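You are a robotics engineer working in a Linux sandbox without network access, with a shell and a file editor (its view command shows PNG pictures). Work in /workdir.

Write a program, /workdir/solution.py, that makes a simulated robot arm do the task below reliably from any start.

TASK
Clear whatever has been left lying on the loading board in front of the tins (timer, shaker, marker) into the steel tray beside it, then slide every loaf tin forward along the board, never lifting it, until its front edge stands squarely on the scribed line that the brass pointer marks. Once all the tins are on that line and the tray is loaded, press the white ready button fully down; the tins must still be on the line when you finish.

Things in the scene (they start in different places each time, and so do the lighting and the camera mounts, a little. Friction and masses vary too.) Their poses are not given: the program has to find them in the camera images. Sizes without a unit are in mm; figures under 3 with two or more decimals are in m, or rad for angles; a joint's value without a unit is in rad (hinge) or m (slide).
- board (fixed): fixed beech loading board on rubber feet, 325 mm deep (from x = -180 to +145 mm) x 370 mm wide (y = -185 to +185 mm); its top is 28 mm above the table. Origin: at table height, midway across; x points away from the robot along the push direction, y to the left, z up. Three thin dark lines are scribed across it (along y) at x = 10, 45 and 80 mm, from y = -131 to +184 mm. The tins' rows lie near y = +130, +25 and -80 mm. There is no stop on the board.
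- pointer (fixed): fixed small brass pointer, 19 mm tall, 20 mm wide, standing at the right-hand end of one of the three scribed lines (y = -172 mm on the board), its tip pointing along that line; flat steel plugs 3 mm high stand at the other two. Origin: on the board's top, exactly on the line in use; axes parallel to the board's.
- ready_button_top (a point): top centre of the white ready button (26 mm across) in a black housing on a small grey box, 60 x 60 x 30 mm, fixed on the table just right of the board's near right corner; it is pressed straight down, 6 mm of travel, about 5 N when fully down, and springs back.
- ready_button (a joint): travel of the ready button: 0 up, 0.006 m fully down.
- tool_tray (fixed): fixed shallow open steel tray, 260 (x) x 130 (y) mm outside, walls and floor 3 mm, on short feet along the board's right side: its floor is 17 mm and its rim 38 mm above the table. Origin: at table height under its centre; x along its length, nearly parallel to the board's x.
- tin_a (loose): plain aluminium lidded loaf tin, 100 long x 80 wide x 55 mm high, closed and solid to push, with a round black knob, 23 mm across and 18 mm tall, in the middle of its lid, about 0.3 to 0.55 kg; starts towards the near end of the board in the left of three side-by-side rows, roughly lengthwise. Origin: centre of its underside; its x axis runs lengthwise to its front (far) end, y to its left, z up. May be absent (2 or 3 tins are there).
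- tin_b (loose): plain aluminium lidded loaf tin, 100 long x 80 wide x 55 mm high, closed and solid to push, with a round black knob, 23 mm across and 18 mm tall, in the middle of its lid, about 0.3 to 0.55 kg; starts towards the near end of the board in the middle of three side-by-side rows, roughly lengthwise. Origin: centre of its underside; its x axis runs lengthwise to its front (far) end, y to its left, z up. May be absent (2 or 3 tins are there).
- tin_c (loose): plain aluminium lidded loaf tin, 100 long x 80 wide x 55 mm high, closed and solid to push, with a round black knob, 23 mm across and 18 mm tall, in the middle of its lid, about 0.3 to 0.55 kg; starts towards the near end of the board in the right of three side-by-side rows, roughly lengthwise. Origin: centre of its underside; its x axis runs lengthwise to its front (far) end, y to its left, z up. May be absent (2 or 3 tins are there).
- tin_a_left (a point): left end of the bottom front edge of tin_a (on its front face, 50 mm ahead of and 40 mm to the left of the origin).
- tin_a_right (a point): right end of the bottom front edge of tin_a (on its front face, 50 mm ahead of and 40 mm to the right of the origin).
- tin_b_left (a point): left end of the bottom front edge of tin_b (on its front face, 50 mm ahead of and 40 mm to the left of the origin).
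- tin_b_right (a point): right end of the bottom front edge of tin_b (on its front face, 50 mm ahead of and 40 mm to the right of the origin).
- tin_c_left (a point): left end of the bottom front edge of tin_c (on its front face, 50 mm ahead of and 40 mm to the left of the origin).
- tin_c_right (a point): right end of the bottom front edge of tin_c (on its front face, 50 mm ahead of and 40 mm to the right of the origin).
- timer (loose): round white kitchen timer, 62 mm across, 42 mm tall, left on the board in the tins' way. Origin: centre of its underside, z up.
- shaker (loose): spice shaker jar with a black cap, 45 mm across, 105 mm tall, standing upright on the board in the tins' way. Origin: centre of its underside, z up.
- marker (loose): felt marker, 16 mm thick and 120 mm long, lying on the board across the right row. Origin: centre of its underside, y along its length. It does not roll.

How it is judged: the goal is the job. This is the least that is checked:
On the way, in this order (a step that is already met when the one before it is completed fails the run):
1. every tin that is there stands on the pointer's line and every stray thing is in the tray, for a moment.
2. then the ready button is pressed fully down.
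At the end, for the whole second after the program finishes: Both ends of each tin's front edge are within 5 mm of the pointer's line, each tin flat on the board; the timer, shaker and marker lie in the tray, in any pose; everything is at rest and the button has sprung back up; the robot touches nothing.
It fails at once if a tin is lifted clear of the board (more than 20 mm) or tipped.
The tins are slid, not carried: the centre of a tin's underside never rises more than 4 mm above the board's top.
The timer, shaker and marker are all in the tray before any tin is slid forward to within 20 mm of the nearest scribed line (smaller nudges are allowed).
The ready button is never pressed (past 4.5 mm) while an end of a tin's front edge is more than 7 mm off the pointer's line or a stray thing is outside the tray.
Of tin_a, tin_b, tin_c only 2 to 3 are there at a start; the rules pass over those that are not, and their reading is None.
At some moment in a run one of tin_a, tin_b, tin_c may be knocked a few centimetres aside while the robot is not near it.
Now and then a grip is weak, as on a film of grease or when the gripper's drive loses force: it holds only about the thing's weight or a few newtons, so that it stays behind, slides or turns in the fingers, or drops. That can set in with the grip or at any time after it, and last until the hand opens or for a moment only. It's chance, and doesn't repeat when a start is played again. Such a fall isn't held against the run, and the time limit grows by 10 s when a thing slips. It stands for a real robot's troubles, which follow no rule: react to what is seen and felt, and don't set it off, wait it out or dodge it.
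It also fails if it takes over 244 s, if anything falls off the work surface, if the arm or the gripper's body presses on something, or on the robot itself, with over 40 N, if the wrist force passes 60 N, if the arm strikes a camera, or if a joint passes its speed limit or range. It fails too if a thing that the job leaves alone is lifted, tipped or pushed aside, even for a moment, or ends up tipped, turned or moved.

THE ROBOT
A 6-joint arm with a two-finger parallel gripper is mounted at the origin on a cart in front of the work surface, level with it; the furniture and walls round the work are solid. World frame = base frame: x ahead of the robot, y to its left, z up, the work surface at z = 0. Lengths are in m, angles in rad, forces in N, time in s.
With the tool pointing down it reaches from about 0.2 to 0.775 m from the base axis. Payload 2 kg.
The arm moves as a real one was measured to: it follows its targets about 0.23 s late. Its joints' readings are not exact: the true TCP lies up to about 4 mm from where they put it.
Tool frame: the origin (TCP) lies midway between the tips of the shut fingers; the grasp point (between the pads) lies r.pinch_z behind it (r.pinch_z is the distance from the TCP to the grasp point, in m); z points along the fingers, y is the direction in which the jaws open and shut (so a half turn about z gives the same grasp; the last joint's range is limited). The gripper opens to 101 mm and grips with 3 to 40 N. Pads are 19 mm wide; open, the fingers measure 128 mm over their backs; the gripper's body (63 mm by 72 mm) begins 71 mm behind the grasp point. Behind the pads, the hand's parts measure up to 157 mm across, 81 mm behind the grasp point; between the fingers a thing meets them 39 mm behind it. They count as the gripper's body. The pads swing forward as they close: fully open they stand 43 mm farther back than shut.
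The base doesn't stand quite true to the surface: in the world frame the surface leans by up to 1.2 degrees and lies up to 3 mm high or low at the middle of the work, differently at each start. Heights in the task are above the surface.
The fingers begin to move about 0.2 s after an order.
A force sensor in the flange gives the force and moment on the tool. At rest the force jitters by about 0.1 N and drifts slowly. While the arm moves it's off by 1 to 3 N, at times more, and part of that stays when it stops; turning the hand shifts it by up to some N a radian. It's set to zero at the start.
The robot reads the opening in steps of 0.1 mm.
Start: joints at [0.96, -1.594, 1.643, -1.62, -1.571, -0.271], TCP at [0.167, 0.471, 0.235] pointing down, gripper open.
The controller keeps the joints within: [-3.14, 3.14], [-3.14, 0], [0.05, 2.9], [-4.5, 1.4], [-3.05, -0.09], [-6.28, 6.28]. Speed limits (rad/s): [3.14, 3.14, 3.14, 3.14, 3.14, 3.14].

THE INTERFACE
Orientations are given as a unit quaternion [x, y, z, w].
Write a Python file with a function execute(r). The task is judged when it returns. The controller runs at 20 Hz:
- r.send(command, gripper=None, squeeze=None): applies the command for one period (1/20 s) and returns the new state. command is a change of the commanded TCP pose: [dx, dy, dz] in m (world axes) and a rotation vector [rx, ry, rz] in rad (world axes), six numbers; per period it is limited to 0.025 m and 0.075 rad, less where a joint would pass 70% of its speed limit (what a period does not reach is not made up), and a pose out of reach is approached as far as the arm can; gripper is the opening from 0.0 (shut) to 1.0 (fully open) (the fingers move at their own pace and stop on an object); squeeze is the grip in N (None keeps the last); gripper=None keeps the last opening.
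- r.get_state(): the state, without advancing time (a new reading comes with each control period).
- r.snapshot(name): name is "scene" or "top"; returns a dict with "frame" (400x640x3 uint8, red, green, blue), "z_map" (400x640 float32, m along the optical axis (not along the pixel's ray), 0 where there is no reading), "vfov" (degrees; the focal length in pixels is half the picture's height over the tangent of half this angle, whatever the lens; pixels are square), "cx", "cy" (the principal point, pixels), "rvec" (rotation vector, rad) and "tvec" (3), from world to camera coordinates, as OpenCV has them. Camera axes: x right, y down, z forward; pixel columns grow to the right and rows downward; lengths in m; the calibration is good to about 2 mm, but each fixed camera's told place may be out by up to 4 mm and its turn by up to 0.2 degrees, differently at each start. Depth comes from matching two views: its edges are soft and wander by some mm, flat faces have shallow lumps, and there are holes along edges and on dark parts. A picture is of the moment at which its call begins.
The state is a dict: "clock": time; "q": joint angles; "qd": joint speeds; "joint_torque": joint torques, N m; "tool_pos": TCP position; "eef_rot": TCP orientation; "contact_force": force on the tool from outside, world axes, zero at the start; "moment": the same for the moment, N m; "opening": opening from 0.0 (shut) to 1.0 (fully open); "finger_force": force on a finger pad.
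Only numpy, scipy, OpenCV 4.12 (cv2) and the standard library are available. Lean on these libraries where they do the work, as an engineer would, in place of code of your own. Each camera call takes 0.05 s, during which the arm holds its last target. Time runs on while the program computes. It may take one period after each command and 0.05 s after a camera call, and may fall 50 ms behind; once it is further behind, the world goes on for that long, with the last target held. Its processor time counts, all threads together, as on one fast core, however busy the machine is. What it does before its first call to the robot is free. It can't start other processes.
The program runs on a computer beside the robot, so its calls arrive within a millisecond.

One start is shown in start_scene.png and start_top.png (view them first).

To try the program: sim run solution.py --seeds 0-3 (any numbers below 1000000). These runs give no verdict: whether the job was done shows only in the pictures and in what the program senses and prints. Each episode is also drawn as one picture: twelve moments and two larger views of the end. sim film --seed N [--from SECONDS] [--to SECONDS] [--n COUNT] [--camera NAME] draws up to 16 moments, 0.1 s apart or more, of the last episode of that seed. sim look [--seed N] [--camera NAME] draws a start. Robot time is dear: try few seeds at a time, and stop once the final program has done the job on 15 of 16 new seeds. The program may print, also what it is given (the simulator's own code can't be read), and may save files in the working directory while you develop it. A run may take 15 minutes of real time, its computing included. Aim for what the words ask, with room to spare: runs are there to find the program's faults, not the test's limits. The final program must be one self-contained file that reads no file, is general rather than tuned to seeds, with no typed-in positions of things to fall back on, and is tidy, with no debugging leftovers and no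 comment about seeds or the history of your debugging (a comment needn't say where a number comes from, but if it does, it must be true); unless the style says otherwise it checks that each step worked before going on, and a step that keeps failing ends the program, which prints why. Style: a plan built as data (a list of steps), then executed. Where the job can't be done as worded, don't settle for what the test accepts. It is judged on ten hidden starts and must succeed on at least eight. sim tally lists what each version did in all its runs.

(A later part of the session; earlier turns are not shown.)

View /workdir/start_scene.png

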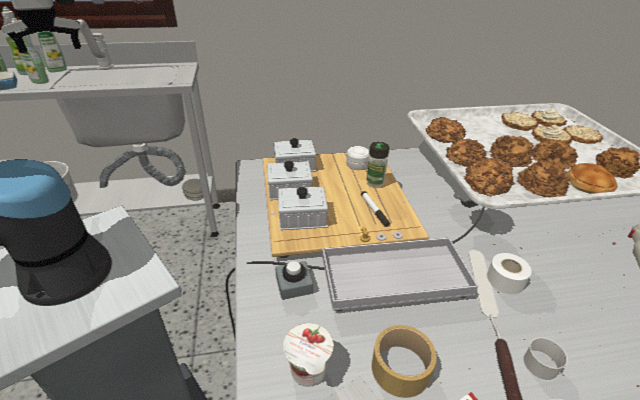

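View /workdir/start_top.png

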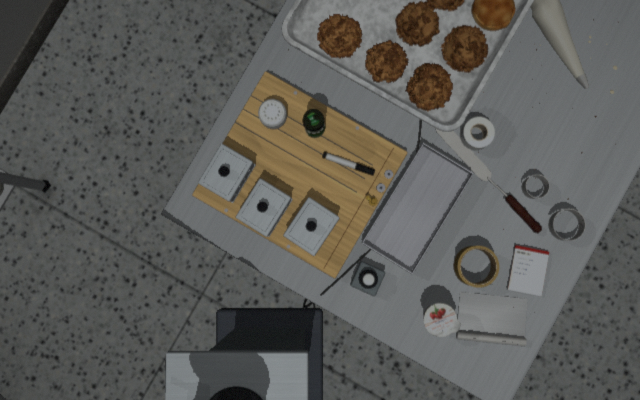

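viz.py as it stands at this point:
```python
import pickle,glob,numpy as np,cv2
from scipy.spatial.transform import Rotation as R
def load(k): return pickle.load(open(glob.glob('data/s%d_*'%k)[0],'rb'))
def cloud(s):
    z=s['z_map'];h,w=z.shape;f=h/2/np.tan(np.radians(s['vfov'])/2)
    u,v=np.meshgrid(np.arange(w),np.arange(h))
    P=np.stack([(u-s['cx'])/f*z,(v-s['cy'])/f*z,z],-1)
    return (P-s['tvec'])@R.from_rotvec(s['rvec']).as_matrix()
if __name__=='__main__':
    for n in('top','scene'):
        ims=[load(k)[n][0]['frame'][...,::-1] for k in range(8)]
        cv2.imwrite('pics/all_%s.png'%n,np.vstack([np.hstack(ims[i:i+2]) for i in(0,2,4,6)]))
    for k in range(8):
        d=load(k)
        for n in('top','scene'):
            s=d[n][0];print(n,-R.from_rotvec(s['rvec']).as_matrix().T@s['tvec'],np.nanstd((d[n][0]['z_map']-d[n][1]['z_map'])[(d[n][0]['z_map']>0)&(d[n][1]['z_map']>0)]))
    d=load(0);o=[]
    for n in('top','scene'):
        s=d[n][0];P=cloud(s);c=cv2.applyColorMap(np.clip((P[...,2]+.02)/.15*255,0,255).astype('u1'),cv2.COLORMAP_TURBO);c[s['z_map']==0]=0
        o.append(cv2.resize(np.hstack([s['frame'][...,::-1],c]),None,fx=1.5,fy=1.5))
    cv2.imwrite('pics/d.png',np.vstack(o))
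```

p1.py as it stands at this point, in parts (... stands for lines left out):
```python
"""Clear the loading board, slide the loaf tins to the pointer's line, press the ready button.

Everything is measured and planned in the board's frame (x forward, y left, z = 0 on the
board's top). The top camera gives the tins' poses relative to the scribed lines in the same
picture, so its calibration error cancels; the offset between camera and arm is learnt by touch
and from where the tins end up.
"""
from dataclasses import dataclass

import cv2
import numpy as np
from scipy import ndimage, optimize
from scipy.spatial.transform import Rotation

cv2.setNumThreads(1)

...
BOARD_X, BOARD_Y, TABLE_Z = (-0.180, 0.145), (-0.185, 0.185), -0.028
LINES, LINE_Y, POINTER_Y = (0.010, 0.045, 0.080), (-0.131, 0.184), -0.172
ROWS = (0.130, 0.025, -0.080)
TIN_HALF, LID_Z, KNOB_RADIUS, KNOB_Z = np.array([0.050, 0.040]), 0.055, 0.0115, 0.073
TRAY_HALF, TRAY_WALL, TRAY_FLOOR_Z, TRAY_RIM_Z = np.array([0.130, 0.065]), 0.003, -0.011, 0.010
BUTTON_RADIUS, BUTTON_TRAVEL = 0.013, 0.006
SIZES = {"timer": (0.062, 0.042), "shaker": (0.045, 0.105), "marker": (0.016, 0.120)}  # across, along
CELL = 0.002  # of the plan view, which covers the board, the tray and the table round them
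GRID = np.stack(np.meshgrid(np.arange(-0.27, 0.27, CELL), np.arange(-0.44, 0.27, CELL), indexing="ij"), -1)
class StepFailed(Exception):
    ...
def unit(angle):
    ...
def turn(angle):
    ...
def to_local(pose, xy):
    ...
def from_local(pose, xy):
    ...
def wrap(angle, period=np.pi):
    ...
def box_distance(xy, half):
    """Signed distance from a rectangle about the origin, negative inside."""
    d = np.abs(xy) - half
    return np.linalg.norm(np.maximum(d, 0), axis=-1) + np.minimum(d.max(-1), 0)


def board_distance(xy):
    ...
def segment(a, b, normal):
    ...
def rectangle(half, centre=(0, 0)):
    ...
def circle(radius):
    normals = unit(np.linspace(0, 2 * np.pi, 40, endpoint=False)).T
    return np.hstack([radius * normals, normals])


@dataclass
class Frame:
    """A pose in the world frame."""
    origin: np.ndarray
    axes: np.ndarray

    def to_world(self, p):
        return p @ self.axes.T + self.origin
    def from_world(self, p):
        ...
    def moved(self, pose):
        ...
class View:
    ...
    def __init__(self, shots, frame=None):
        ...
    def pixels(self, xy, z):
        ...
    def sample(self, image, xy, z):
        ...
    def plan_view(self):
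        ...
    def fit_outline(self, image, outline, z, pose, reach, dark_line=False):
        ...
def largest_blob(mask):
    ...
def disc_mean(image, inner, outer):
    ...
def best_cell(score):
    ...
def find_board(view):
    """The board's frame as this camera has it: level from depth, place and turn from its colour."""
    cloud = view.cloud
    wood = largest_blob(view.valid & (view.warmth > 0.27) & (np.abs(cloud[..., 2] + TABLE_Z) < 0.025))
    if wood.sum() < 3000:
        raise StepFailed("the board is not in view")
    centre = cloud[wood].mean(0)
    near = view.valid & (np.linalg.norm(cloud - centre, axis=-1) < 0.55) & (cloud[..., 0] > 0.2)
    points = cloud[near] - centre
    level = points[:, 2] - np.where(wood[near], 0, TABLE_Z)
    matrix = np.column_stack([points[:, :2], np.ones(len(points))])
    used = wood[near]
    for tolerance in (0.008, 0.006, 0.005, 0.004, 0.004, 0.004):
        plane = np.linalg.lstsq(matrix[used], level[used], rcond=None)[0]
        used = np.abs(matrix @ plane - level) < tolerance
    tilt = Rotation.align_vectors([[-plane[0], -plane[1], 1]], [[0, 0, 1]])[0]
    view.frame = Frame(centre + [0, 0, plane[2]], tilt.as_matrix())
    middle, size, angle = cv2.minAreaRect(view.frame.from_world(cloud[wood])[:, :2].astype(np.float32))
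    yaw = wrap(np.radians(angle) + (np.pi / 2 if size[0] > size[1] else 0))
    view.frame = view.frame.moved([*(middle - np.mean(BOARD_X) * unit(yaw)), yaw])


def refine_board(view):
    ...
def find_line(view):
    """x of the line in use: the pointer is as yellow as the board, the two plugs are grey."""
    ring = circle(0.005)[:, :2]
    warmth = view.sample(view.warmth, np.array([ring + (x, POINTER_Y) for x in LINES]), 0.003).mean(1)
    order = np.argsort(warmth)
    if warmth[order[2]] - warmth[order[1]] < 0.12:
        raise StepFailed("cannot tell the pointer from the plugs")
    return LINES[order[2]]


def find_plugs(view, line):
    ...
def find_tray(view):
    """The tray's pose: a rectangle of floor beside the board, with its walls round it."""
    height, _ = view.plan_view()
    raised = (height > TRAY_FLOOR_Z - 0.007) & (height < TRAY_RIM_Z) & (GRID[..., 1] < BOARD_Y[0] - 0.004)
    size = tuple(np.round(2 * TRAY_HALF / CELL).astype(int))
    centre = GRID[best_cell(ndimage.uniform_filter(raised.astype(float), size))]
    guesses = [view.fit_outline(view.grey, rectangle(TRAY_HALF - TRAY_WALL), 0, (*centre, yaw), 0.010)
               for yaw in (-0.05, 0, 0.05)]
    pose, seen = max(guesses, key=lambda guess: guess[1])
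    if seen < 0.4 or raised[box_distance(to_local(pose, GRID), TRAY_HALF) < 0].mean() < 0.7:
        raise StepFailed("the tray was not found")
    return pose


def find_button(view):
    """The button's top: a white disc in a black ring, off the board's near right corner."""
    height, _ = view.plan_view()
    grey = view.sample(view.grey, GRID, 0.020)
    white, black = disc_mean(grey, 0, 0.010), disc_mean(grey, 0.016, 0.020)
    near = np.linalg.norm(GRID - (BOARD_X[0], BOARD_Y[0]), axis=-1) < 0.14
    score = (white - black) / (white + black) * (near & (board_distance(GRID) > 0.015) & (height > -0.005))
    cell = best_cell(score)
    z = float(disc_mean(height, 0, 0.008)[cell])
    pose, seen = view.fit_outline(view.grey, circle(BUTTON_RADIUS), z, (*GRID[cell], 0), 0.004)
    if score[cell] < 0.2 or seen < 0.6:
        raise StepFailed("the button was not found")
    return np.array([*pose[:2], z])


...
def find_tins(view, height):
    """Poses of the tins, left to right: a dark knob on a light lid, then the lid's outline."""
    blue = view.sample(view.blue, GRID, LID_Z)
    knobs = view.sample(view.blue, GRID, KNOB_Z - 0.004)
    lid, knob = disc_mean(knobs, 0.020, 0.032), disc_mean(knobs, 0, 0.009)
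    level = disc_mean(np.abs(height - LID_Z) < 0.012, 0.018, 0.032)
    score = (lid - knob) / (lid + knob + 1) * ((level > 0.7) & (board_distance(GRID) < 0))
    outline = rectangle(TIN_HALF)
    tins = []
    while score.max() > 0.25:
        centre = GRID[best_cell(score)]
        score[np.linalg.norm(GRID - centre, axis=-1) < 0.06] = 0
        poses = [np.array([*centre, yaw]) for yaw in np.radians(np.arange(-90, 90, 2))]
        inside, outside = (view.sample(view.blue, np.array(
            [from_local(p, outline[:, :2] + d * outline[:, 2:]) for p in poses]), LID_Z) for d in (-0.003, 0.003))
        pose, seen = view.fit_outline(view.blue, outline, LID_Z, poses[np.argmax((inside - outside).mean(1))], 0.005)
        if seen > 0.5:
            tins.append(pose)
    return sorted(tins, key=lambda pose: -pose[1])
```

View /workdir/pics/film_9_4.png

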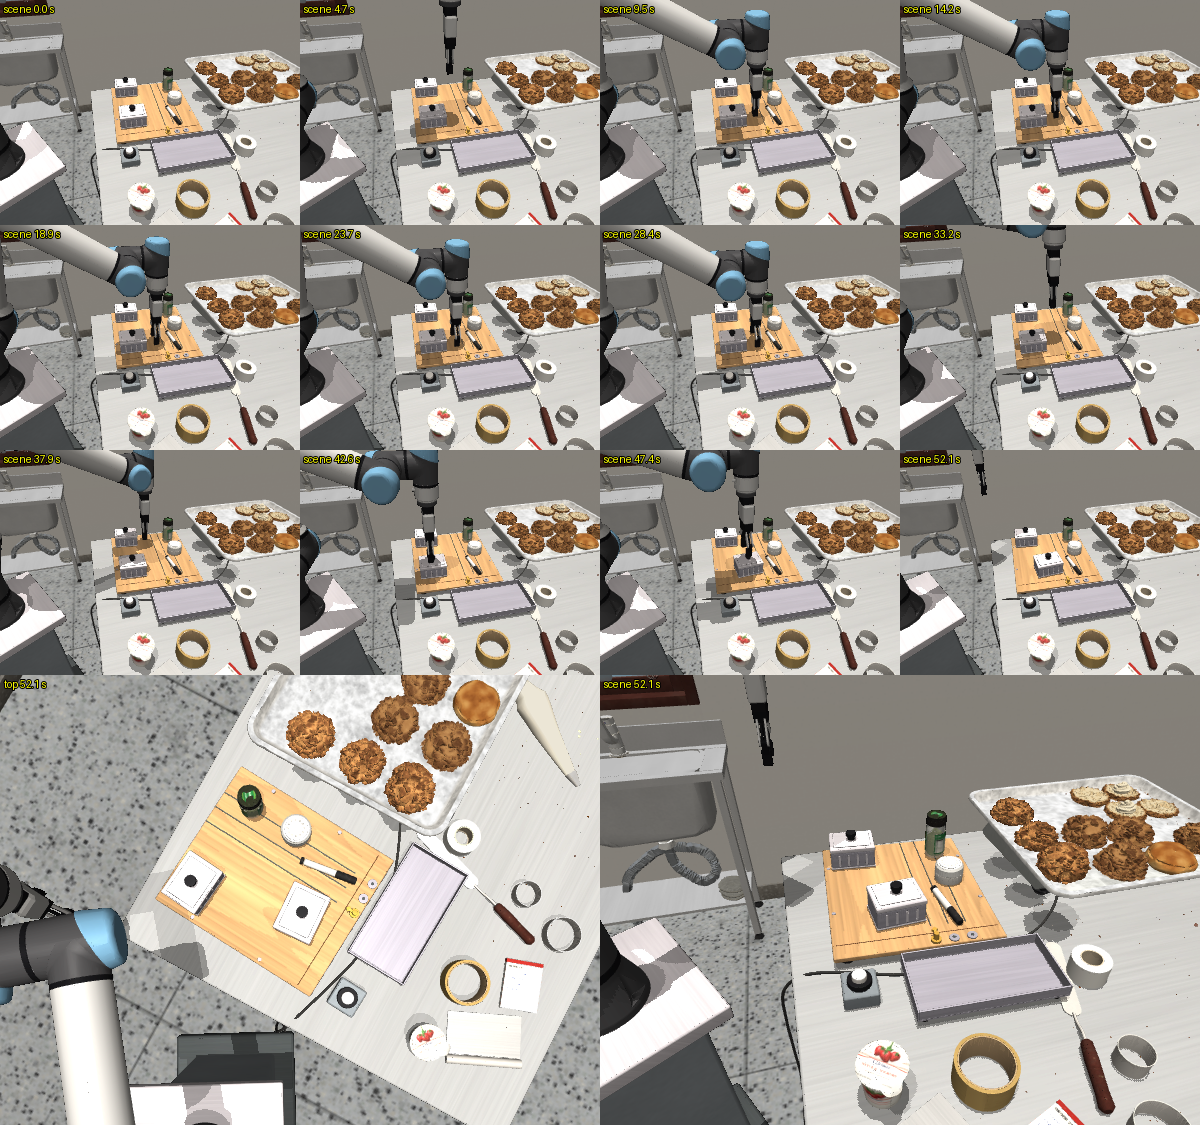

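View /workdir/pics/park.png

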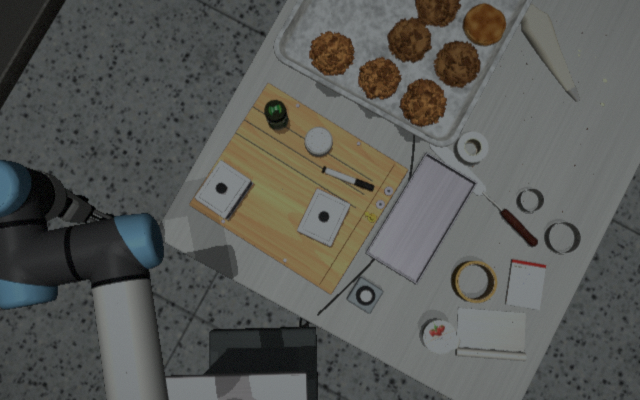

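```bash
cd /workdir; cat > solution.py <<'E'
"""Clear the loading board, slide the loaf tins to the pointer's line, press the ready button.

Everything is measured and planned in the board's frame (x forward, y left, z = 0 on the board's
top). The top camera gives the tins' poses and the scribed lines in the same picture, so its
calibration error cancels. The offset between camera and arm is learnt on the way: its height by
touching the board, the rest from where things are seen after the hand has let go of them.

The plan is a list of steps, each with a test. After every action the robot looks again and takes
the first step whose test fails, which also repairs drops, slips and knocks.
"""
from dataclasses import dataclass
from functools import partial
from typing import Callable

import cv2
import numpy as np
from scipy import ndimage, optimize
from scipy.spatial.transform import Rotation

cv2.setNumThreads(1)

# The things, in m; heights are relative to the board's top.
BOARD_CENTRE, BOARD_HALF, TABLE_Z = np.array([-0.0175, 0]), np.array([0.1625, 0.185]), -0.028
LINES, LINE_Y, POINTER_Y, POINTER_Z = (0.010, 0.045, 0.080), (-0.131, 0.184), -0.172, 0.019
ROWS = {"tin_a": 0.130, "tin_b": 0.025, "tin_c": -0.080}
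TIN_HALF, LID_Z, KNOB_WIDTH, KNOB_Z = np.array([0.050, 0.040]), 0.055, 0.023, 0.073
TRAY_HALF, TRAY_WALL, TRAY_FLOOR_Z, TRAY_RIM_Z = np.array([0.130, 0.065]), 0.003, -0.011, 0.010
BUTTON_RADIUS, BUTTON_TRAVEL = 0.013, 0.006
SIZES = {"timer": (0.062, 0.042), "shaker": (0.045, 0.105), "marker": (0.016, 0.120)}  # across, along

# The hand.
FULL_OPENING, FINGER_LINK, FINGER_BACK, PALM_Z = 0.101, 0.055, 0.014, 0.054
PERIOD = 0.05

# Choices.
TRAVEL_Z = 0.135                        # the fingertips pass over the standing shaker
PARK = np.array([-0.29, 0.29, 0.18])    # the arm is out of the top camera's way
TRAY_SLOTS = {"marker": (-0.068, 0), "timer": (0.018, 0), "shaker": (0.090, 0)}  # in the tray's frame
LINE_TOLERANCE, ROW_HALF_WIDTH = 0.002, 0.058
MAX_TRIES = 5

CELL = 0.002  # of the plan view, which covers the board, the tray and the table round them
GRID = np.stack(np.meshgrid(np.arange(-0.27, 0.27, CELL), np.arange(-0.44, 0.27, CELL), indexing="ij"), -1)


class StepFailed(Exception):
    """Something was not found, or an action did not have the effect it should have."""


# ---------------------------------------------------------------- geometry
# A pose in the plane is (x, y, yaw).

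def unit(angle):
    return np.stack([np.cos(angle), np.sin(angle)], -1)


def turn(angle):
    return np.column_stack([unit(angle), unit(angle + np.pi / 2)])


def to_local(pose, xy):
    return (xy - pose[:2]) @ turn(pose[2])


def from_local(poses, xy):
    """Points xy placed at one pose, or at each of an array of poses."""
    poses = np.asarray(poses)[..., None, :]
    return poses[..., :2] + xy[:, :1] * unit(poses[..., 2]) + xy[:, 1:] * unit(poses[..., 2] + np.pi / 2)


def wrap(angle):
    """The smallest turn that is the same as `angle` for something with half-turn symmetry."""
    return (angle + np.pi / 2) % np.pi - np.pi / 2


def box_distance(xy, half):
    """Signed distance from a rectangle about the origin, negative inside."""
    d = np.abs(xy) - half
    return np.linalg.norm(np.maximum(d, 0), axis=-1) + np.minimum(d.max(-1), 0)


def corners(half):
    return np.array([(1, 1), (1, -1), (-1, -1), (-1, 1)]) * half


def patch(x0, x1, half_width, spacing=0.006):
    """Points that fill a rectangle lying along the x axis."""
    xs, ys = (np.linspace(a, b, int((b - a) / spacing) + 2) for a, b in ((x0, x1), (-half_width, half_width)))
    return np.stack(np.meshgrid(xs, ys), -1).reshape(-1, 2)


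def segment(a, b, normal):
    """An outline: rows of (x, y, normal x, normal y)."""
    points = np.linspace(a, b, int(np.linalg.norm(np.subtract(b, a)) / CELL))
    return np.hstack([points, np.tile(normal, (len(points), 1))])


def rectangle(half, centre=(0, 0)):
    (a, b), gap = half, 0.006
    edges = [segment((s * a, gap - b), (s * a, b - gap), (s, 0)) for s in (1, -1)]
    edges += [segment((gap - a, s * b), (a - gap, s * b), (0, s)) for s in (1, -1)]
    return np.vstack(edges) + [*centre, 0, 0]


def circle(radius):
    normals = unit(np.linspace(0, 2 * np.pi, 40, endpoint=False))
    return np.hstack([radius * normals, normals])


@dataclass
class Frame:
    """A pose in the world frame."""
    origin: np.ndarray
    axes: np.ndarray

    def to_world(self, p):
        return p @ self.axes.T + self.origin

    def from_world(self, p):
        return (p - self.origin) @ self.axes

    def moved(self, pose):
        return Frame(self.to_world(np.array([pose[0], pose[1], 0])),
                     self.axes @ Rotation.from_euler("z", pose[2]).as_matrix())


# ---------------------------------------------------------------- plan views (arrays over GRID)

BOARD_DISTANCE = box_distance(GRID - BOARD_CENTRE, BOARD_HALF)


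def cell_of(xy):
    index = np.clip(np.round((xy - GRID[0, 0]) / CELL).astype(int), 0, np.array(GRID.shape[:2]) - 1)
    return index[..., 0], index[..., 1]


def best_cell(score):
    return np.unravel_index(np.argmax(score), score.shape)


def largest_blob(mask):
    labels, count = ndimage.label(mask)
    return labels == 1 + np.argmax(np.bincount(labels.ravel())[1:]) if count else mask


def ring(inner, outer):
    n = int(outer / CELL) + 1
    radius = np.hypot(*np.mgrid[-n:n + 1, -n:n + 1]) * CELL
    return ((radius >= inner) & (radius <= outer)).astype(np.uint8)


def ring_mean(image, inner, outer):
    kernel = ring(inner, outer)
    return cv2.filter2D(image.astype(np.float32), -1, kernel / kernel.sum())


# ---------------------------------------------------------------- pictures

@dataclass
class Fit:
    pose: np.ndarray
    growth: float   # how far outside the outline the edges lie
    seen: float     # the share of the outline that was found


class View:
    """The mean of a few pictures from the top camera, and the frame in which it is read."""

    def __init__(self, shots, frame=None, depth_scale=1.0):
        shot = shots[0]
        self.frame, self.depth_scale = frame, depth_scale
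        self.rgb = np.mean([s["frame"] for s in shots], axis=0, dtype=np.float32)
        depths = np.array([s["z_map"] for s in shots])
        self.valid = (depths > 0).any(0)
        depth = depth_scale * depths.sum(0) / np.maximum((depths > 0).sum(0), 1)
        self.focal = depth.shape[0] / 2 / np.tan(np.radians(shot["vfov"]) / 2)
        self.centre = np.array([shot["cx"], shot["cy"]])
        axes = Rotation.from_rotvec(np.ravel(shot["rvec"])).as_matrix().T
        self.camera = Frame(-axes @ np.ravel(shot["tvec"]), axes)
        v, u = np.indices(depth.shape)
        rays = np.dstack([(u - shot["cx"]) / self.focal, (v - shot["cy"]) / self.focal, np.ones(u.shape)])
        self.cloud = self.camera.to_world(rays * depth[..., None])
        red, green, self.blue = cv2.split(self.rgb)
        self.bright = np.maximum(np.maximum(red, green), self.blue)
        self.warmth = (red - self.blue) / (red + 5)  # high on wood and brass

    def sample(self, image, xy, z):
        """The image's values at a 2-D array of points xy at the height z."""
        p = np.concatenate([xy, np.broadcast_to(z, xy.shape[:-1])[..., None]], -1)
        p = self.camera.from_world(self.frame.to_world(p))
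        pixels = (p[..., :2] / p[..., 2:] * self.focal + self.centre).astype(np.float32)
        return cv2.remap(image, pixels, None, cv2.INTER_LINEAR, borderMode=cv2.BORDER_REPLICATE)

    def heights(self):
        """A plan view of the heights, without the arm; gaps take their nearest reading."""
        points = self.frame.from_world(self.cloud[self.valid])
        points = points[((points[:, :2] > GRID[0, 0]) & (points[:, :2] < GRID[-1, -1])).all(1) & (points[:, 2] < 0.2)]
        height = np.full(GRID.shape[:2], -np.inf)
        np.maximum.at(height, cell_of(points[:, :2]), points[:, 2])
        nearest = ndimage.distance_transform_edt(np.isinf(height), return_distances=False, return_indices=True)
        return cv2.medianBlur(height[tuple(nearest)].astype(np.float32), 3)

    def fit_outline(self, image, outline, z, pose, reach, dark_line=False):
        """Fit an outline to where the image falls outwards (or to thin dark lines), within `reach`."""
        step = 0.0005
        pose = np.array(pose, float)
        lever = outline[:, 0] * outline[:, 3] - outline[:, 1] * outline[:, 2]
        for span in (reach, 0.003):
            offsets = np.arange(-span - 0.003, span + 0.003 + step / 2, step)
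            points, normals = from_local(pose, outline[:, :2]), outline[:, 2:] @ turn(pose[2]).T
            profiles = self.sample(image, points[:, None] + offsets[:, None] * normals[:, None], z)
            response = ndimage.gaussian_filter(profiles, (1, 2.5), order=(0, 2 if dark_line else 1))
            response = (response if dark_line else -response)[:, 5:-5]
            peak = response[:, 1:-1].argmax(1) + 1
            a, b, c = (response[np.arange(len(peak)), peak + k] for k in (-1, 0, 1))
            shift = offsets[5:-5][peak] + step * np.clip((a - c) / (2 * (a - 2 * b + c) - 1e-9), -1, 1)
            weight = np.clip(b / (abs(np.percentile(b, 70)) + 1e-9), 0, 1)
            matrix = np.column_stack([normals, lever, np.full(len(lever), not dark_line)])
            change = optimize.least_squares(lambda d: np.append(weight * (matrix @ d - shift), 0.01 * d),
                                            np.zeros(4), loss="soft_l1", f_scale=0.0005).x
            pose += change[:3]
        return Fit(pose, change[3], np.mean((np.abs(matrix @ change - shift) < 0.0015) & (weight > 0.25)))


# ---------------------------------------------------------------- the fixed things

def find_board(view):
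    """Set the view's frame: its level from depth, its place from the board's edges and lines.

    Returns how large the board looks compared with its true size.
    """
    cloud = view.cloud
    wood = largest_blob(view.valid & (view.warmth > 0.27) & (np.abs(cloud[..., 2] + TABLE_Z) < 0.03))
    if wood.sum() < 3000:
        raise StepFailed("the board is not in view")
    centre = cloud[wood].mean(0)
    near = view.valid & (np.linalg.norm(cloud - centre, axis=-1) < 0.55) & (cloud[..., 0] > 0.2)
    points, used = cloud[near] - centre, wood[near]
    level = points[:, 2] - np.where(used, 0, TABLE_Z)
    matrix = np.column_stack([points[:, :2], np.ones(len(points))])
    for tolerance in (0.008, 0.006, 0.005, 0.004, 0.004, 0.004):
        plane = np.linalg.lstsq(matrix[used], level[used], rcond=None)[0]
        used = np.abs(matrix @ plane - level) < tolerance
    tilt = Rotation.align_vectors([[-plane[0], -plane[1], 1]], [[0, 0, 1]])[0]
    view.frame = Frame(centre + [0, 0, plane[2]], tilt.as_matrix())

    middle, size, angle = cv2.minAreaRect(view.frame.from_world(cloud[wood])[:, :2].astype(np.float32))
    yaw = wrap(np.radians(angle) + (np.pi / 2 if size[0] > size[1] else 0))
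    edges = view.fit_outline(view.warmth, rectangle(BOARD_HALF, BOARD_CENTRE), 0,
                             (*(middle - turn(yaw) @ BOARD_CENTRE), yaw), 0.012)
    scribed = np.vstack([segment((x, LINE_Y[0]), (x, LINE_Y[1]), (1, 0)) for x in LINES])
    lines = view.fit_outline(view.bright, scribed, 0, edges.pose, 0.004, dark_line=True)
    if edges.seen < 0.5 or lines.seen < 0.3:
        raise StepFailed("the board's edges and lines were not found")
    view.frame = view.frame.moved(lines.pose)
    return 1 + edges.growth / BOARD_HALF.mean()


def find_line(view):
    """x of the line in use: the pointer is as yellow as the board, the two plugs are grey."""
    spots = from_local([(x, POINTER_Y, 0) for x in LINES], circle(0.005)[:, :2])
    warmth = view.sample(view.warmth, spots, 0.003).mean(1)
    order = np.argsort(warmth)
    if warmth[order[2]] - warmth[order[1]] < 0.12:
        raise StepFailed("cannot tell the pointer from the plugs")
    return LINES[order[2]]


def find_tray(view, height):
    """The tray's pose: a raised rectangle beside the board, then the edge of its light floor."""
    raised = (height > TRAY_FLOOR_Z - 0.008) & (height < TRAY_RIM_Z) & (GRID[..., 1] < -BOARD_HALF[1] - 0.004)
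    size = tuple(np.round(2 * TRAY_HALF / CELL).astype(int))
    centre = GRID[best_cell(ndimage.uniform_filter(raised.astype(float), size))]
    fit = max((view.fit_outline(view.bright, rectangle(TRAY_HALF - TRAY_WALL), TRAY_FLOOR_Z, (*centre, yaw), 0.006)
               for yaw in (-0.04, 0, 0.04)), key=lambda fit: fit.seen)
    if fit.seen < 0.3 or raised[box_distance(to_local(fit.pose, GRID), TRAY_HALF) < 0].mean() < 0.7:
        raise StepFailed("the tray was not found")
    return fit.pose


def find_button(view, height):
    """The button's top: a white disc in a black ring, off the board's near right corner."""
    bright = view.sample(view.bright, GRID, 0.020)
    white, black = ring_mean(bright, 0, 0.010), ring_mean(bright, 0.016, 0.020)
    near = np.linalg.norm(GRID - (BOARD_CENTRE - BOARD_HALF), axis=-1) < 0.15
    score = (white - black) / (white + black + 1) * (near & (BOARD_DISTANCE > 0.015) & (height > -0.005))
    cell = best_cell(score)
    z = float(ring_mean(height, 0, 0.008)[cell])
    fit = view.fit_outline(view.bright, circle(BUTTON_RADIUS), z, (*GRID[cell], 0), 0.004)
    if score[cell] < 0.2 or fit.seen < 0.6:
        raise StepFailed("the button was not found")
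    return np.array([*fit.pose[:2], z])


class Bench:
    """What never moves, from the first pictures."""

    def __init__(self, shots):
        view = View(shots, depth_scale=1 / find_board(View(shots)))
        find_board(view)
        height = view.heights()
        self.frame, self.depth_scale = view.frame, view.depth_scale
        self.line, self.tray, self.button = find_line(view), find_tray(view, height), find_button(view, height)
        tray_distance = box_distance(to_local(self.tray, GRID), TRAY_HALF)
        self.work_area = (BOARD_DISTANCE < 0.006) | (tray_distance < 0.006)
        # The level on which a loose thing would lie, and the top of whatever is fixed or to be left alone.
        self.support = np.select([BOARD_DISTANCE < 0, tray_distance < 0], [0, TRAY_FLOOR_Z], TABLE_Z)
        self.solid = np.where(~self.work_area & (height > TABLE_Z + 0.010), height + 0.004, self.support)
        self.solid[np.abs(tray_distance + TRAY_WALL / 2) < TRAY_WALL / 2] = TRAY_RIM_Z
        self.solid[box_distance(GRID - (self.line, POINTER_Y + 0.006), (0.010, 0.016)) < 0] = POINTER_Z
        self.bright = view.sample(view.bright, GRID, self.support + 0.008)


# ---------------------------------------------------------------- the loose things

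@dataclass
class Stray:
    """A cylinder that stands, or lies with its axis along its pose's x."""
    name: str
    pose: np.ndarray
    base: float
    standing: bool

    @property
    def width(self):
        return SIZES[self.name][0]

    @property
    def height(self):
        return SIZES[self.name][1 if self.standing else 0]

    def distance(self, xy):
        local = to_local(self.pose, xy)
        if self.standing:
            return np.linalg.norm(local, axis=-1) - self.width / 2
        return box_distance(local, np.array(SIZES[self.name][::-1]) / 2)

    def footprint(self):
        """Points that fill its plan, in its own frame."""
        if self.standing:
            return np.vstack([circle(share * self.width / 2)[:, :2] for share in (0.2, 0.6, 1)])
        return patch(-SIZES[self.name][1] / 2, SIZES[self.name][1] / 2, self.width / 2)


def find_tins(view, height):
    """Poses of the tins, left to right: a dark knob on a light lid, then the lid's outline."""
    blue = view.sample(view.blue, GRID, KNOB_Z - 0.004)
    lid, knob = ring_mean(blue, 0.020, 0.032), ring_mean(blue, 0, 0.009)
    level = ring_mean(np.abs(height - LID_Z) < 0.012, 0.018, 0.032)
    score = (lid - knob) / (lid + knob + 1) * ((level > 0.7) & (BOARD_DISTANCE < 0))
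    outline = rectangle(TIN_HALF)
    tins = []
    while score.max() > 0.22:
        centre = GRID[best_cell(score)]
        score[np.linalg.norm(GRID - centre, axis=-1) < 0.06] = 0
        poses = np.array([(*centre, yaw) for yaw in np.radians(np.arange(-90, 90, 2))])
        inside, outside = (view.sample(view.blue, from_local(poses, outline[:, :2] + d * outline[:, 2:]), LID_Z)
                           for d in (-0.003, 0.003))
        fit = view.fit_outline(view.blue, outline, LID_Z, poses[np.argmax((inside - outside).mean(1))], 0.005)
        if fit.seen > 0.5:
            tins.append(fit.pose)
    return sorted(tins, key=lambda pose: -pose[1])


def find_bulky(name, view, bench, height, mask):
    """The timer or the shaker, from the cells of the plan view that it covers."""
    if mask.sum() * CELL ** 2 < 0.0007:
        return None
    across, along = SIZES[name]
    centre = GRID[mask].mean(0)
    spread, axes = np.linalg.eigh(np.cov(GRID[mask].T))
    base = float(np.percentile(bench.support[mask], 70))
    tall = np.percentile(height[mask], 90) - base
    if abs(tall - across) < abs(tall - along):
        axis = axes[:, 1 if along > across else 0]
        return Stray(name, np.array([*centre, np.arctan2(axis[1], axis[0])]), base, False)
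    if name == "timer":
        fit = view.fit_outline(view.blue, circle(across / 2 - 0.002), base + along - 0.006, (*centre, 0), 0.008)
    else:
        # The dark silhouette is the cap on the side away from the camera, the foot on the near side.
        outline = circle(across / 2)
        away = outline[:, 2:] @ (centre - view.frame.from_world(view.camera.origin)[:2]) > 0
        fit = view.fit_outline(-view.bright, outline, base + along * away[:, None], (*centre, 0), 0.010)
    trusted = fit.seen > 0.4 and abs(fit.growth) < 0.004
    return Stray(name, np.array([*(fit.pose[:2] if trusted else centre), 0]), base, True)


def find_marker(view, bench, free, level):
    """The marker: a black cap with light on both sides, a white barrel and a black tail in a row."""
    bright, blue = (view.sample(image, GRID, bench.support + 0.008) / level for image in (view.bright, view.blue))
    cap, barrel, tail = patch(0.023, 0.055, 0.005), patch(-0.046, 0.012, 0.004), patch(-0.058, -0.055, 0.003)
    left, right = (patch(0.023, 0.055, 0.001) + (0, side) for side in (0.012, -0.012))

    def likeness(poses):
        def mean(image, points):
            index = (from_local(poses, points) - GRID[0, 0]) / CELL
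            return ndimage.map_coordinates(image, np.moveaxis(index, -1, 0), order=1).mean(-1)
        dark, white = mean(bright, cap), mean(blue, barrel)
        sides = (mean(bright, left) + mean(bright, right)) / 2
        return (np.minimum(white, sides) + 0.3 * (white + sides) - 1.3 * dark - 0.3 * mean(bright, tail)) / 1.6

    new = free & (bench.work_area | (bright < 0.6 * bench.bright / level))
    darkness = np.where(new, 1 - ring_mean(bright, 0, 0.005), 0)
    darkness[(np.indices(darkness.shape).sum(0) % 2) == 1] = 0
    caps = GRID.reshape(-1, 2)[np.argsort(-darkness.ravel())[:300]]
    yaws = np.radians(np.arange(0, 360, 6))
    poses = np.dstack([caps[:, None] - cap.mean(0)[0] * unit(yaws), np.tile(yaws, (len(caps), 1))]).reshape(-1, 3)
    poses = poses[free[cell_of(poses[:, :2])]]
    if not len(poses):
        return None
    start = poses[np.argmax(likeness(poses))]
    simplex = start + np.vstack([np.zeros(3), np.diag([0.002, 0.002, 0.04])])
    best = optimize.minimize(lambda pose: -likeness(pose), start, method="Nelder-Mead",
                             options={"initial_simplex": simplex, "xatol": 2e-4, "fatol": 1e-3})
    if -best.fun < 0.25:
        return None
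    return Stray("marker", best.x, float(bench.support[cell_of(best.x[:2])]), False)


def find_strays(view, bench, height, tins):
    """The strays by name, wherever they lie; one that is not seen is left out."""
    free = np.ones(height.shape, bool)
    for tin in tins:
        free &= box_distance(to_local(tin, GRID), TIN_HALF) > 0.010
    rise = height - np.where(bench.work_area, bench.support, bench.solid)
    tall = ndimage.binary_opening(free & (rise > 0.022) & (height > TABLE_Z + 0.022), ring(0, 0.006))
    level = np.median(view.sample(view.bright, GRID, 0)[BOARD_DISTANCE < 0])
    white = tall & (view.sample(view.blue, GRID, height) > 0.6 * level)

    whiteness = ring_mean(white, 0, 0.024)
    round_timer = (np.linalg.norm(GRID - GRID[best_cell(whiteness)], axis=-1) < 0.042) & (whiteness.max() > 0.5)
    timer = find_bulky("timer", view, bench, height, tall & round_timer & (rise < 0.070))
    rest = tall & (timer.distance(GRID) > 0.010) if timer else tall
    rest = largest_blob(ndimage.binary_opening(rest, ring(0, 0.008)))
    top = rest & (rise > 0.5 * np.percentile(rise[rest], 95)) if rest.any() else rest
    shaker = find_bulky("shaker", view, bench, height, top)
    for stray in filter(None, (timer, shaker)):
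        free &= stray.distance(GRID) > 0.006
    marker = find_marker(view, bench, free, level)
    return {stray.name: stray for stray in (timer, shaker, marker) if stray}


def line_error(tin, line):
    """How far the worse end of a tin's front edge is from the line."""
    return np.abs(from_local(tin, corners(TIN_HALF)[:2])[:, 0] - line).max()


def row_reach(tin, row):
    """How far a tin reaches sideways from the middle of its row."""
    return np.abs(from_local(tin, corners(TIN_HALF))[:, 1] - row).max()


# ---------------------------------------------------------------- room for the hand

def swing(opening):
    """How far the fingertips stand back from the TCP at an opening."""
    rest = 0.058
    return FINGER_LINK * (np.sqrt(1 - rest ** 2) - np.sqrt(1 - (rest + opening / 2 / FINGER_LINK) ** 2))


def hand_parts(width, opening):
    """The hand working between two openings, as (points in plan, height above the TCP); jaws along x."""
    finger = patch(width / 2, opening / 2 + FINGER_BACK, 0.010)
    links = patch(-opening / 2 - 0.030, opening / 2 + 0.030, 0.016)
    return [(np.vstack([finger, -finger]), swing(width)),
            (links, swing(width) + 0.035),
            (patch(-0.079, 0.079, 0.036, 0.010), 0.080)]


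def lowest_tcp(obstacles, parts, poses, margin):
    """For each pose, the lowest TCP height at which all parts stay `margin` away from the obstacles."""
    grown = cv2.dilate(obstacles, ring(0, margin))
    return np.max([grown[cell_of(from_local(poses, points))].max(-1) - z for points, z in parts], axis=0)


def roomiest(obstacles, parts, poses, z, cost):
    """The cheapest of the poses that leave the most room for the parts with the TCP at z."""
    for margin in (0.012, 0.009, 0.006, 0.003):
        excess = lowest_tcp(obstacles, parts, poses, margin) - z
        if excess.min() < 0.001:
            return poses[np.argmin(np.where(excess < 0.001, cost, np.inf))]
    return poses[np.argmin(excess + 0.001 * cost)]


# ---------------------------------------------------------------- the arm

class Arm:
    """Moves the TCP, square to the board, through poses (x, y, z, direction of the jaws)."""

    def __init__(self, robot, frame):
        self.robot, self.frame = robot, frame
        self.offset = np.zeros(3)               # where the arm finds a thing, less where the camera sees it
        self.doubt = np.eye(2) * 0.004 ** 2     # covariance of the offset's x and y
        self.state = robot.get_state()
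        self.adopt_reading()
        self.tare()

    def adopt_reading(self):
        """Take the pose that the arm reads as the pose that it has been sent to."""
        self.sent = np.array(self.state["tool_pos"]), Rotation.from_quat(self.state["eef_rot"])
        jaws = self.frame.axes.T @ self.sent[1].as_matrix()[:, 1]
        self.pose = np.array([*self.position, np.arctan2(jaws[1], jaws[0])])

    @property
    def position(self):
        return self.frame.from_world(np.array(self.state["tool_pos"])) - self.offset

    @property
    def force(self):
        return np.array(self.state["contact_force"]) @ self.frame.axes - self.force_zero

    @property
    def opening(self):
        return self.state["opening"] * FULL_OPENING

    def tare(self):
        self.force_zero = np.array(self.state["contact_force"]) @ self.frame.axes

    def shift_offset(self, change):
        self.offset += change
        self.pose[:3] -= change

    def learn_offset(self, released, seen, error):
        """A thing let go at a pose was centred between the jaws: compare that with where it is seen."""
        jaws = unit(released[3])
        surprise = jaws @ (released[:2] - seen[:2])
        if abs(surprise) < 3.5 * np.sqrt(jaws @ self.doubt @ jaws + error ** 2):
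            gain = self.doubt @ jaws / (jaws @ self.doubt @ jaws + error ** 2)
            self.shift_offset(np.append(gain * surprise, 0))
            self.doubt += np.eye(2) * 0.0005 ** 2 - np.outer(gain, jaws @ self.doubt)

    def send(self, pose, opening=None, squeeze=None):
        self.pose = np.array(pose, float)
        jaws, down = np.append(unit(pose[3]), 0), np.array([0, 0, -1])
        position = self.frame.to_world(self.pose[:3] + self.offset)
        rotation = Rotation.from_matrix(self.frame.axes @ np.column_stack([np.cross(jaws, down), jaws, down]))
        command = np.append(position - self.sent[0], (rotation * self.sent[1].inv()).as_rotvec())
        self.sent = position, rotation
        self.state = self.robot.send(command, None if opening is None else opening / FULL_OPENING, squeeze)

    def hold(self, seconds, opening=None):
        for _ in range(round(seconds / PERIOD)):
            self.send(self.pose, opening)

    def halt(self, rise=0.0):
        """Stop where the arm is now, which is behind where it has been sent."""
        self.send([*(self.position + [0, 0, rise]), self.pose[3]])
        self.hold(0.2)

    def path(self, goal, speed, turn_speed=0.9):
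        """Poses, one a period, along a straight line that starts and ends gently."""
        change = np.array(goal) - self.pose
        duration = max(1.5 * np.linalg.norm(change[:3]) / speed, 1.5 * abs(change[3]) / turn_speed, 0.4)
        t = np.linspace(0, 1, int(duration / PERIOD) + 2)[1:, None]
        return self.pose + change * t * t * (3 - 2 * t)

    def move(self, goal, speed=0.4, opening=None, check=None):
        for pose in self.path(goal, speed):
            self.send(pose, opening)
            if np.linalg.norm(self.force) > 20:
                self.halt()
                raise StepFailed("the hand bumped into something")
            if check:
                check()

    def move_z(self, z, speed=0.25, check=None):
        self.move([*self.pose[:2], z, self.pose[3]], speed, check=check)

    def rise(self):
        """Straight up to the travelling height, away from whatever the hand may be pressing on."""
        for pose in self.path([*self.pose[:2], max(self.pose[2], TRAVEL_Z), self.pose[3]], 0.2):
            self.send(pose)

    def hover(self, xy, z, yaw, opening):
        """Come to rest over a place, by way of the travelling height."""
        self.move([*xy, TRAVEL_Z, yaw], opening=opening)
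        self.hold(0.2)
        self.move_z(min(z, TRAVEL_Z))
        self.hold(0.3)
        self.tare()

    def lower(self, z, speed, limit=4.0):
        """Go down to z or until something pushes back; returns the height of the contact, if any."""
        settling = 6
        while settling:
            settling -= self.pose[2] <= z
            self.send([*self.pose[:2], max(z, self.pose[2] - speed * PERIOD), self.pose[3]])
            if self.force[2] > limit:
                contact = self.position[2]
                self.halt(rise=0.001)
                return contact
        return None

    def holds(self, width):
        return abs(self.opening - width) < 0.3 * width

    def grip(self, width, squeeze):
        """Close on something of a known width, giving way upwards if the fingertips meet a surface."""
        openings = []
        while len(openings) < 8 or (np.ptp(openings[-4:]) > 0.0003 and len(openings) < 50):
            give = np.clip((self.force[2] - 10) * 0.0001, 0, 0.002)
            self.send(self.pose + [0, 0, give, 0], 0, squeeze)
            openings.append(self.opening)
        if not self.holds(width):
            raise StepFailed(f"the fingers closed to {self.opening * 1000:.0f} mm, not {width * 1000:.0f} mm")

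    def release(self, room):
        self.hold(0.6, min(self.opening + room, FULL_OPENING))


# ---------------------------------------------------------------- the job

class Job:
    """What is known of the scene, the tests on it and the actions."""

    def __init__(self, robot):
        self.robot = robot
        shots = self.photograph(4)
        self.bench = Bench(shots)
        self.arm = Arm(robot, self.bench.frame)
        view = View(shots, self.bench.frame, self.bench.depth_scale)
        self.tins = {min(ROWS, key=lambda name: abs(ROWS[name] - pose[1])): pose
                     for pose in find_tins(view, view.heights())}
        if len(self.tins) < 2:
            raise StepFailed("fewer than two tins were found")
        self.strays = {}
        self.released = None    # (name, hand pose) of the thing last set down
        self.levelled = self.pressed = False
        self.read(shots)

    # ---- seeing

    def photograph(self, count):
        return [self.robot.snapshot("top") for _ in range(count)]

    def read(self, shots, strays=True):
        view = View(shots, self.bench.frame, self.bench.depth_scale)
        height = view.heights()
        tins = find_tins(view, height)
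        if len(tins) != len(self.tins):
            raise StepFailed(f"{len(tins)} tins are seen where there were {len(self.tins)}")
        self.tins = dict(zip(self.tins, tins))
        if strays:
            self.strays = find_strays(view, self.bench, height, tins)

    def look(self):
        """Get out of the camera's way and find all the loose things again."""
        arm = self.arm
        arm.rise()
        arm.move([*PARK, np.clip(arm.pose[3], 0, np.pi / 2)])
        arm.hold(0.6)
        if np.linalg.norm(arm.position - arm.pose[:3]) > 0.002:
            arm.hold(0.5)
            arm.adopt_reading()
        arm.tare()
        self.read(self.photograph(3))
        if self.released:
            name, pose = self.released
            self.released = None
            if name in self.tins:
                arm.learn_offset(pose, self.tins[name], 0.001)
            elif name in self.strays and (name == "marker" or self.strays[name].standing):
                arm.learn_offset(pose, self.strays[name].pose, 0.002)

    def obstacles(self, without=None):
        """A plan view of the top of everything but one thing."""
        top = self.bench.solid.astype(np.float32)
        for pose in self.tins.values():
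            top[box_distance(to_local(pose, GRID), TIN_HALF) < 0] = LID_Z
            top[np.linalg.norm(GRID - pose[:2], axis=-1) < KNOB_WIDTH / 2] = KNOB_Z
        for name, stray in self.strays.items():
            if name != without:
                top = np.maximum(top, np.where(stray.distance(GRID) < 0, stray.base + stray.height, -1))
        return top.astype(np.float32)

    # ---- tests

    def in_tray(self, name):
        stray = self.strays.get(name)
        if stray is None:
            return False
        outline = to_local(self.bench.tray, from_local(stray.pose, stray.footprint()))
        return box_distance(outline, TRAY_HALF).max() < 0.002

    def in_rows(self):
        return all(row_reach(pose, ROWS[name]) < ROW_HALF_WIDTH for name, pose in self.tins.items())

    def on_line(self, name):
        return line_error(self.tins[name], self.bench.line) < LINE_TOLERANCE

    # ---- actions

    def touch_board(self):
        """Learn the board's height as the arm reads it, at a free spot near the middle."""
        poses = np.array([(x, y, np.pi / 2) for x in np.arange(-0.04, 0.041, 0.01) for y in np.arange(-0.1, 0.11, 0.02)])
        spot = roomiest(self.obstacles(), hand_parts(0, 0.010), poses, 0, np.hypot(poses[:, 0], poses[:, 1] + 0.03))
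        self.arm.hover(spot[:2], 0.018, spot[2], 0)
        contact = self.arm.lower(-0.018, 0.009, limit=3)
        if contact is None:
            raise StepFailed("the board was not felt where it is seen")
        self.arm.shift_offset(np.array([0, 0, contact]))
        self.levelled = True

    def stow(self, name):
        """Pick a stray up, carry it low and stand it in the tray."""
        arm, stray, tray = self.arm, self.strays.get(name), self.bench.tray
        if stray is None:
            raise StepFailed(f"the {name} is not in view")
        obstacles = self.obstacles(without=name)
        opening = min(stray.width + 0.028, FULL_OPENING - 0.010)
        tcp_height = max(0.0025, stray.height - PALM_Z + 0.012)     # above the thing's underside
        grasp_z = stray.base + tcp_height

        yaws = np.radians(np.arange(-90, 90, 10)) if stray.standing else np.array([wrap(stray.pose[2] + np.pi / 2)])
        grasps = np.column_stack([np.tile(stray.pose[:2], (len(yaws), 1)), yaws])
        grasp = roomiest(obstacles, hand_parts(stray.width, opening), grasps, grasp_z, np.abs(yaws))

        load = [(stray.footprint()[:, ::-1], -tcp_height)] + hand_parts(stray.width, stray.width + 0.014)
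        spots = patch(-0.100, 0.100, 0.036, 0.007)
        yaws = np.radians([0, 90] if stray.standing else [-90, -70, -50, 50, 70, 90])
        drops = np.array([(*xy, tray[2] + yaw) for xy in from_local(tray, spots) for yaw in yaws])
        cost = np.repeat(np.linalg.norm(spots - TRAY_SLOTS[name], axis=1), len(yaws))
        drop_z = TRAY_FLOOR_Z + tcp_height
        drop = roomiest(obstacles, load, drops, drop_z, cost + 0.005 * np.abs(drops[:, 2] - grasp[2]))
        # High enough to clear the way, and for the fingers to come off a thing that stays behind.
        carry_z = max(lowest_tcp(obstacles, load, np.linspace(grasp, drop, 60), 0.010).max() + 0.012,
                      stray.base + stray.height - swing(stray.width) + 0.008)

        def still_held():
            if not arm.holds(stray.width):
                arm.halt()
                raise StepFailed(f"the {name} slipped out of the fingers")

        arm.hover(grasp[:2], stray.base + stray.height - swing(opening) + 0.008, grasp[2], opening)
        if arm.lower(grasp_z, 0.025) is not None:
            arm.move_z(arm.pose[2] + swing(opening) - swing(stray.width))
        try:
            arm.grip(stray.width, 20)
            arm.move_z(carry_z, 0.08, still_held)
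            arm.hold(0.4)
            still_held()
            arm.move([*drop[:2], carry_z, drop[2]], 0.15, check=still_held)
        except StepFailed:
            self.set_down(stray, TABLE_Z + tcp_height)
            raise
        if self.set_down(stray, drop_z):
            self.released = name, arm.pose.copy()

    def set_down(self, stray, z):
        """Lower what is in the hand until it rests, at a TCP height of about z, and let go."""
        arm = self.arm
        arm.hold(0.4)
        arm.tare()
        if arm.holds(stray.width) and arm.lower(z + 0.006, 0.020) is None:
            arm.lower(z - 0.006, 0.008, limit=3)
        held = arm.holds(stray.width)
        arm.hold(0.6, max(arm.opening, stray.width) + 0.014)
        return held

    def slide(self, name, x):
        """Take a tin by its knob and slide it, pressed lightly on the board, square to (x, its row)."""
        arm, tin = self.arm, self.tins[name]
        arm.hover(tin[:2], KNOB_Z + 0.002, np.pi / 2 + tin[2], 2 * KNOB_WIDTH)
        if arm.lower(LID_Z + 0.0015, 0.018) is not None:
            raise StepFailed(f"a finger landed on {name}")
        try:
            arm.grip(KNOB_WIDTH, 30)
            goal = np.array([x, ROWS[name], arm.pose[2], np.pi / 2])
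            sink = 0.0
            for pose in [*arm.path(goal, 0.06, 0.3), *[goal] * 12]:
                sink = np.clip(sink + 1.2e-5 * (5 - arm.force[2]), -0.0015, 0.003)
                arm.send(pose - [0, 0, sink, 0])
                if not arm.holds(KNOB_WIDTH) or np.linalg.norm(arm.force) > 25:
                    arm.halt()
                    raise StepFailed(f"{name} did not follow the hand")
            self.released = name, arm.pose.copy()
        finally:
            arm.hold(0.6, 2 * KNOB_WIDTH)

    def slide_to_line(self, name):
        self.slide(name, self.bench.line - TIN_HALF[0])

    def return_to_row(self):
        """Slide the tin that is farthest out back into its row, so that the others can pass."""
        name = max(self.tins, key=lambda name: row_reach(self.tins[name], ROWS[name]))
        x, goal = self.tins[name][0], self.bench.line - TIN_HALF[0]
        self.slide(name, goal if abs(x - goal) < 0.04 else x)

    def press_button(self):
        """Check the tins once more from just above the button, then press it to its stop."""
        arm, (x, y, z) = self.arm, self.bench.button
        arm.hover((x, y), z + 0.012, np.pi / 2, 0)
        top = arm.lower(z - 0.008, 0.006, limit=1.2)
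        if top is None:
            raise StepFailed("the button was not felt where it is seen")
        self.read(self.photograph(2), strays=False)
        if any(line_error(pose, self.bench.line) > 1.5 * LINE_TOLERANCE for pose in self.tins.values()):
            raise StepFailed("a tin has left the line")
        bottom = arm.lower(top - BUTTON_TRAVEL - 0.004, 0.008, limit=10)
        if bottom is None or top - bottom < 0.8 * BUTTON_TRAVEL:
            raise StepFailed("the button did not go down to its stop")
        self.pressed = True


# ---------------------------------------------------------------- the plan

@dataclass
class Step:
    name: str
    done: Callable[[], bool]
    action: Callable[[], None]
    look_after: bool = True
    tries: int = 0


def make_plan(job):
    # The stray nearest the tray goes first, so that the others are carried over an empty board.
    strays = sorted(SIZES, key=lambda name: job.strays[name].pose[1] if name in job.strays else np.inf)
    return [
        Step("feel the board's height", lambda: job.levelled, job.touch_board, look_after=False),
        *[Step(f"put the {name} in the tray", partial(job.in_tray, name), partial(job.stow, name)) for name in strays],
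        Step("get the tins into their rows", job.in_rows, job.return_to_row),
        *[Step(f"slide {name} to the line", partial(job.on_line, name), partial(job.slide_to_line, name))
          for name in job.tins],
        Step("press the ready button", lambda: job.pressed, job.press_button),
    ]


def persist(action):
    """Repeat an action that only gathers information until it works, or give up."""
    for _ in range(MAX_TRIES - 1):
        try:
            return action()
        except StepFailed as problem:
            print(f"  trying again: {problem}")
    return action()


def run_plan(job, plan):
    while step := next((step for step in plan if not step.done()), None):
        if step.tries == MAX_TRIES:
            raise StepFailed(f"could not {step.name} in {MAX_TRIES} tries")
        step.tries += 1
        print(f"{job.arm.state['clock']:5.1f} s  {step.name}")
        try:
            step.action()
        except StepFailed as problem:
            print(f"  failed: {problem}")
        if step.look_after:
            persist(job.look)
        else:
            job.arm.rise()


def execute(r):
    try:
        job = persist(partial(Job, r))
        run_plan(job, make_plan(job))
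    except StepFailed as problem:
        print(f"Stopped: {problem}")
        return
    errors = ", ".join(f"{name} {line_error(pose, job.bench.line) * 1000:.1f} mm" for name, pose in job.tins.items())
    print(f"Done. Tray loaded, button pressed; off the line by: {errors}")
E
cat > dbg.py <<'E'
from solution import *
def pix(v,xy,z):
    p=np.c_[xy,np.full(len(xy),z)];p=v.camera.from_world(v.frame.to_world(p));return p[:,:2]/p[:,2:]*v.focal+v.centre
def draw(v,b,tins,strays,S=3):
    im=np.clip(v.rgb/np.percentile(v.rgb,99.5)*255,0,255)[...,::-1].astype('u1')
    im=cv2.resize(im,None,fx=S,fy=S,interpolation=cv2.INTER_CUBIC)
    def dr(xy,z,k=3):
        for p in pix(v,xy,z)[::k]: cv2.circle(im,tuple(np.round((p+.5)*S-.5).astype(int)),1,(0,0,255),-1)
    for p in tins: dr(from_local(p,rectangle(TIN_HALF)[:,:2]),LID_Z)
    dr(from_local(b.tray,rectangle(TRAY_HALF)[:,:2]),TRAY_RIM_Z);dr(circle(.013)[:,:2]+b.button[:2],b.button[2]);dr(segment((b.line,-.13),(b.line,.18),(0,0))[:,:2],0)
    for s in strays.values():
        if s.standing: dr(circle(s.width/2)[:,:2]+s.pose[:2],s.base+s.height,2)
        else: dr(from_local(s.pose,rectangle(np.array(SIZES[s.name][::-1])/2)[:,:2]),s.base+s.height/2)
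    return im[65*S:315*S,160*S:490*S]
E
cat > t3.py <<'E'
from viz import load
from dbg import *
import time
np.set_printoptions(precision=1,suppress=True,linewidth=200)
o=[]
for k in range(8):
    d=load(k);t=time.process_time();b=Bench(d['top']);t1=time.process_time();v=View(d['top'],b.frame,b.depth_scale);h=v.heights();tins=find_tins(v,h);s=find_strays(v,b,h,tins)
    print(k,round(t1-t,2),round(time.process_time()-t1,2),round(b.depth_scale,4),b.tray*[1e3,1e3,57.3],{n:(x.pose*[1e3,1e3,57.3],x.standing) for n,x in s.items()})
    o.append(draw(v,b,tins,s))
for j in(0,1):cv2.imwrite('pics/o%d.png'%(j+1),np.vstack([np.hstack(o[4*j+i:4*j+i+2]) for i in(0,2)]))
E
OMP_NUM_THREADS=1 python3 t3.py
```

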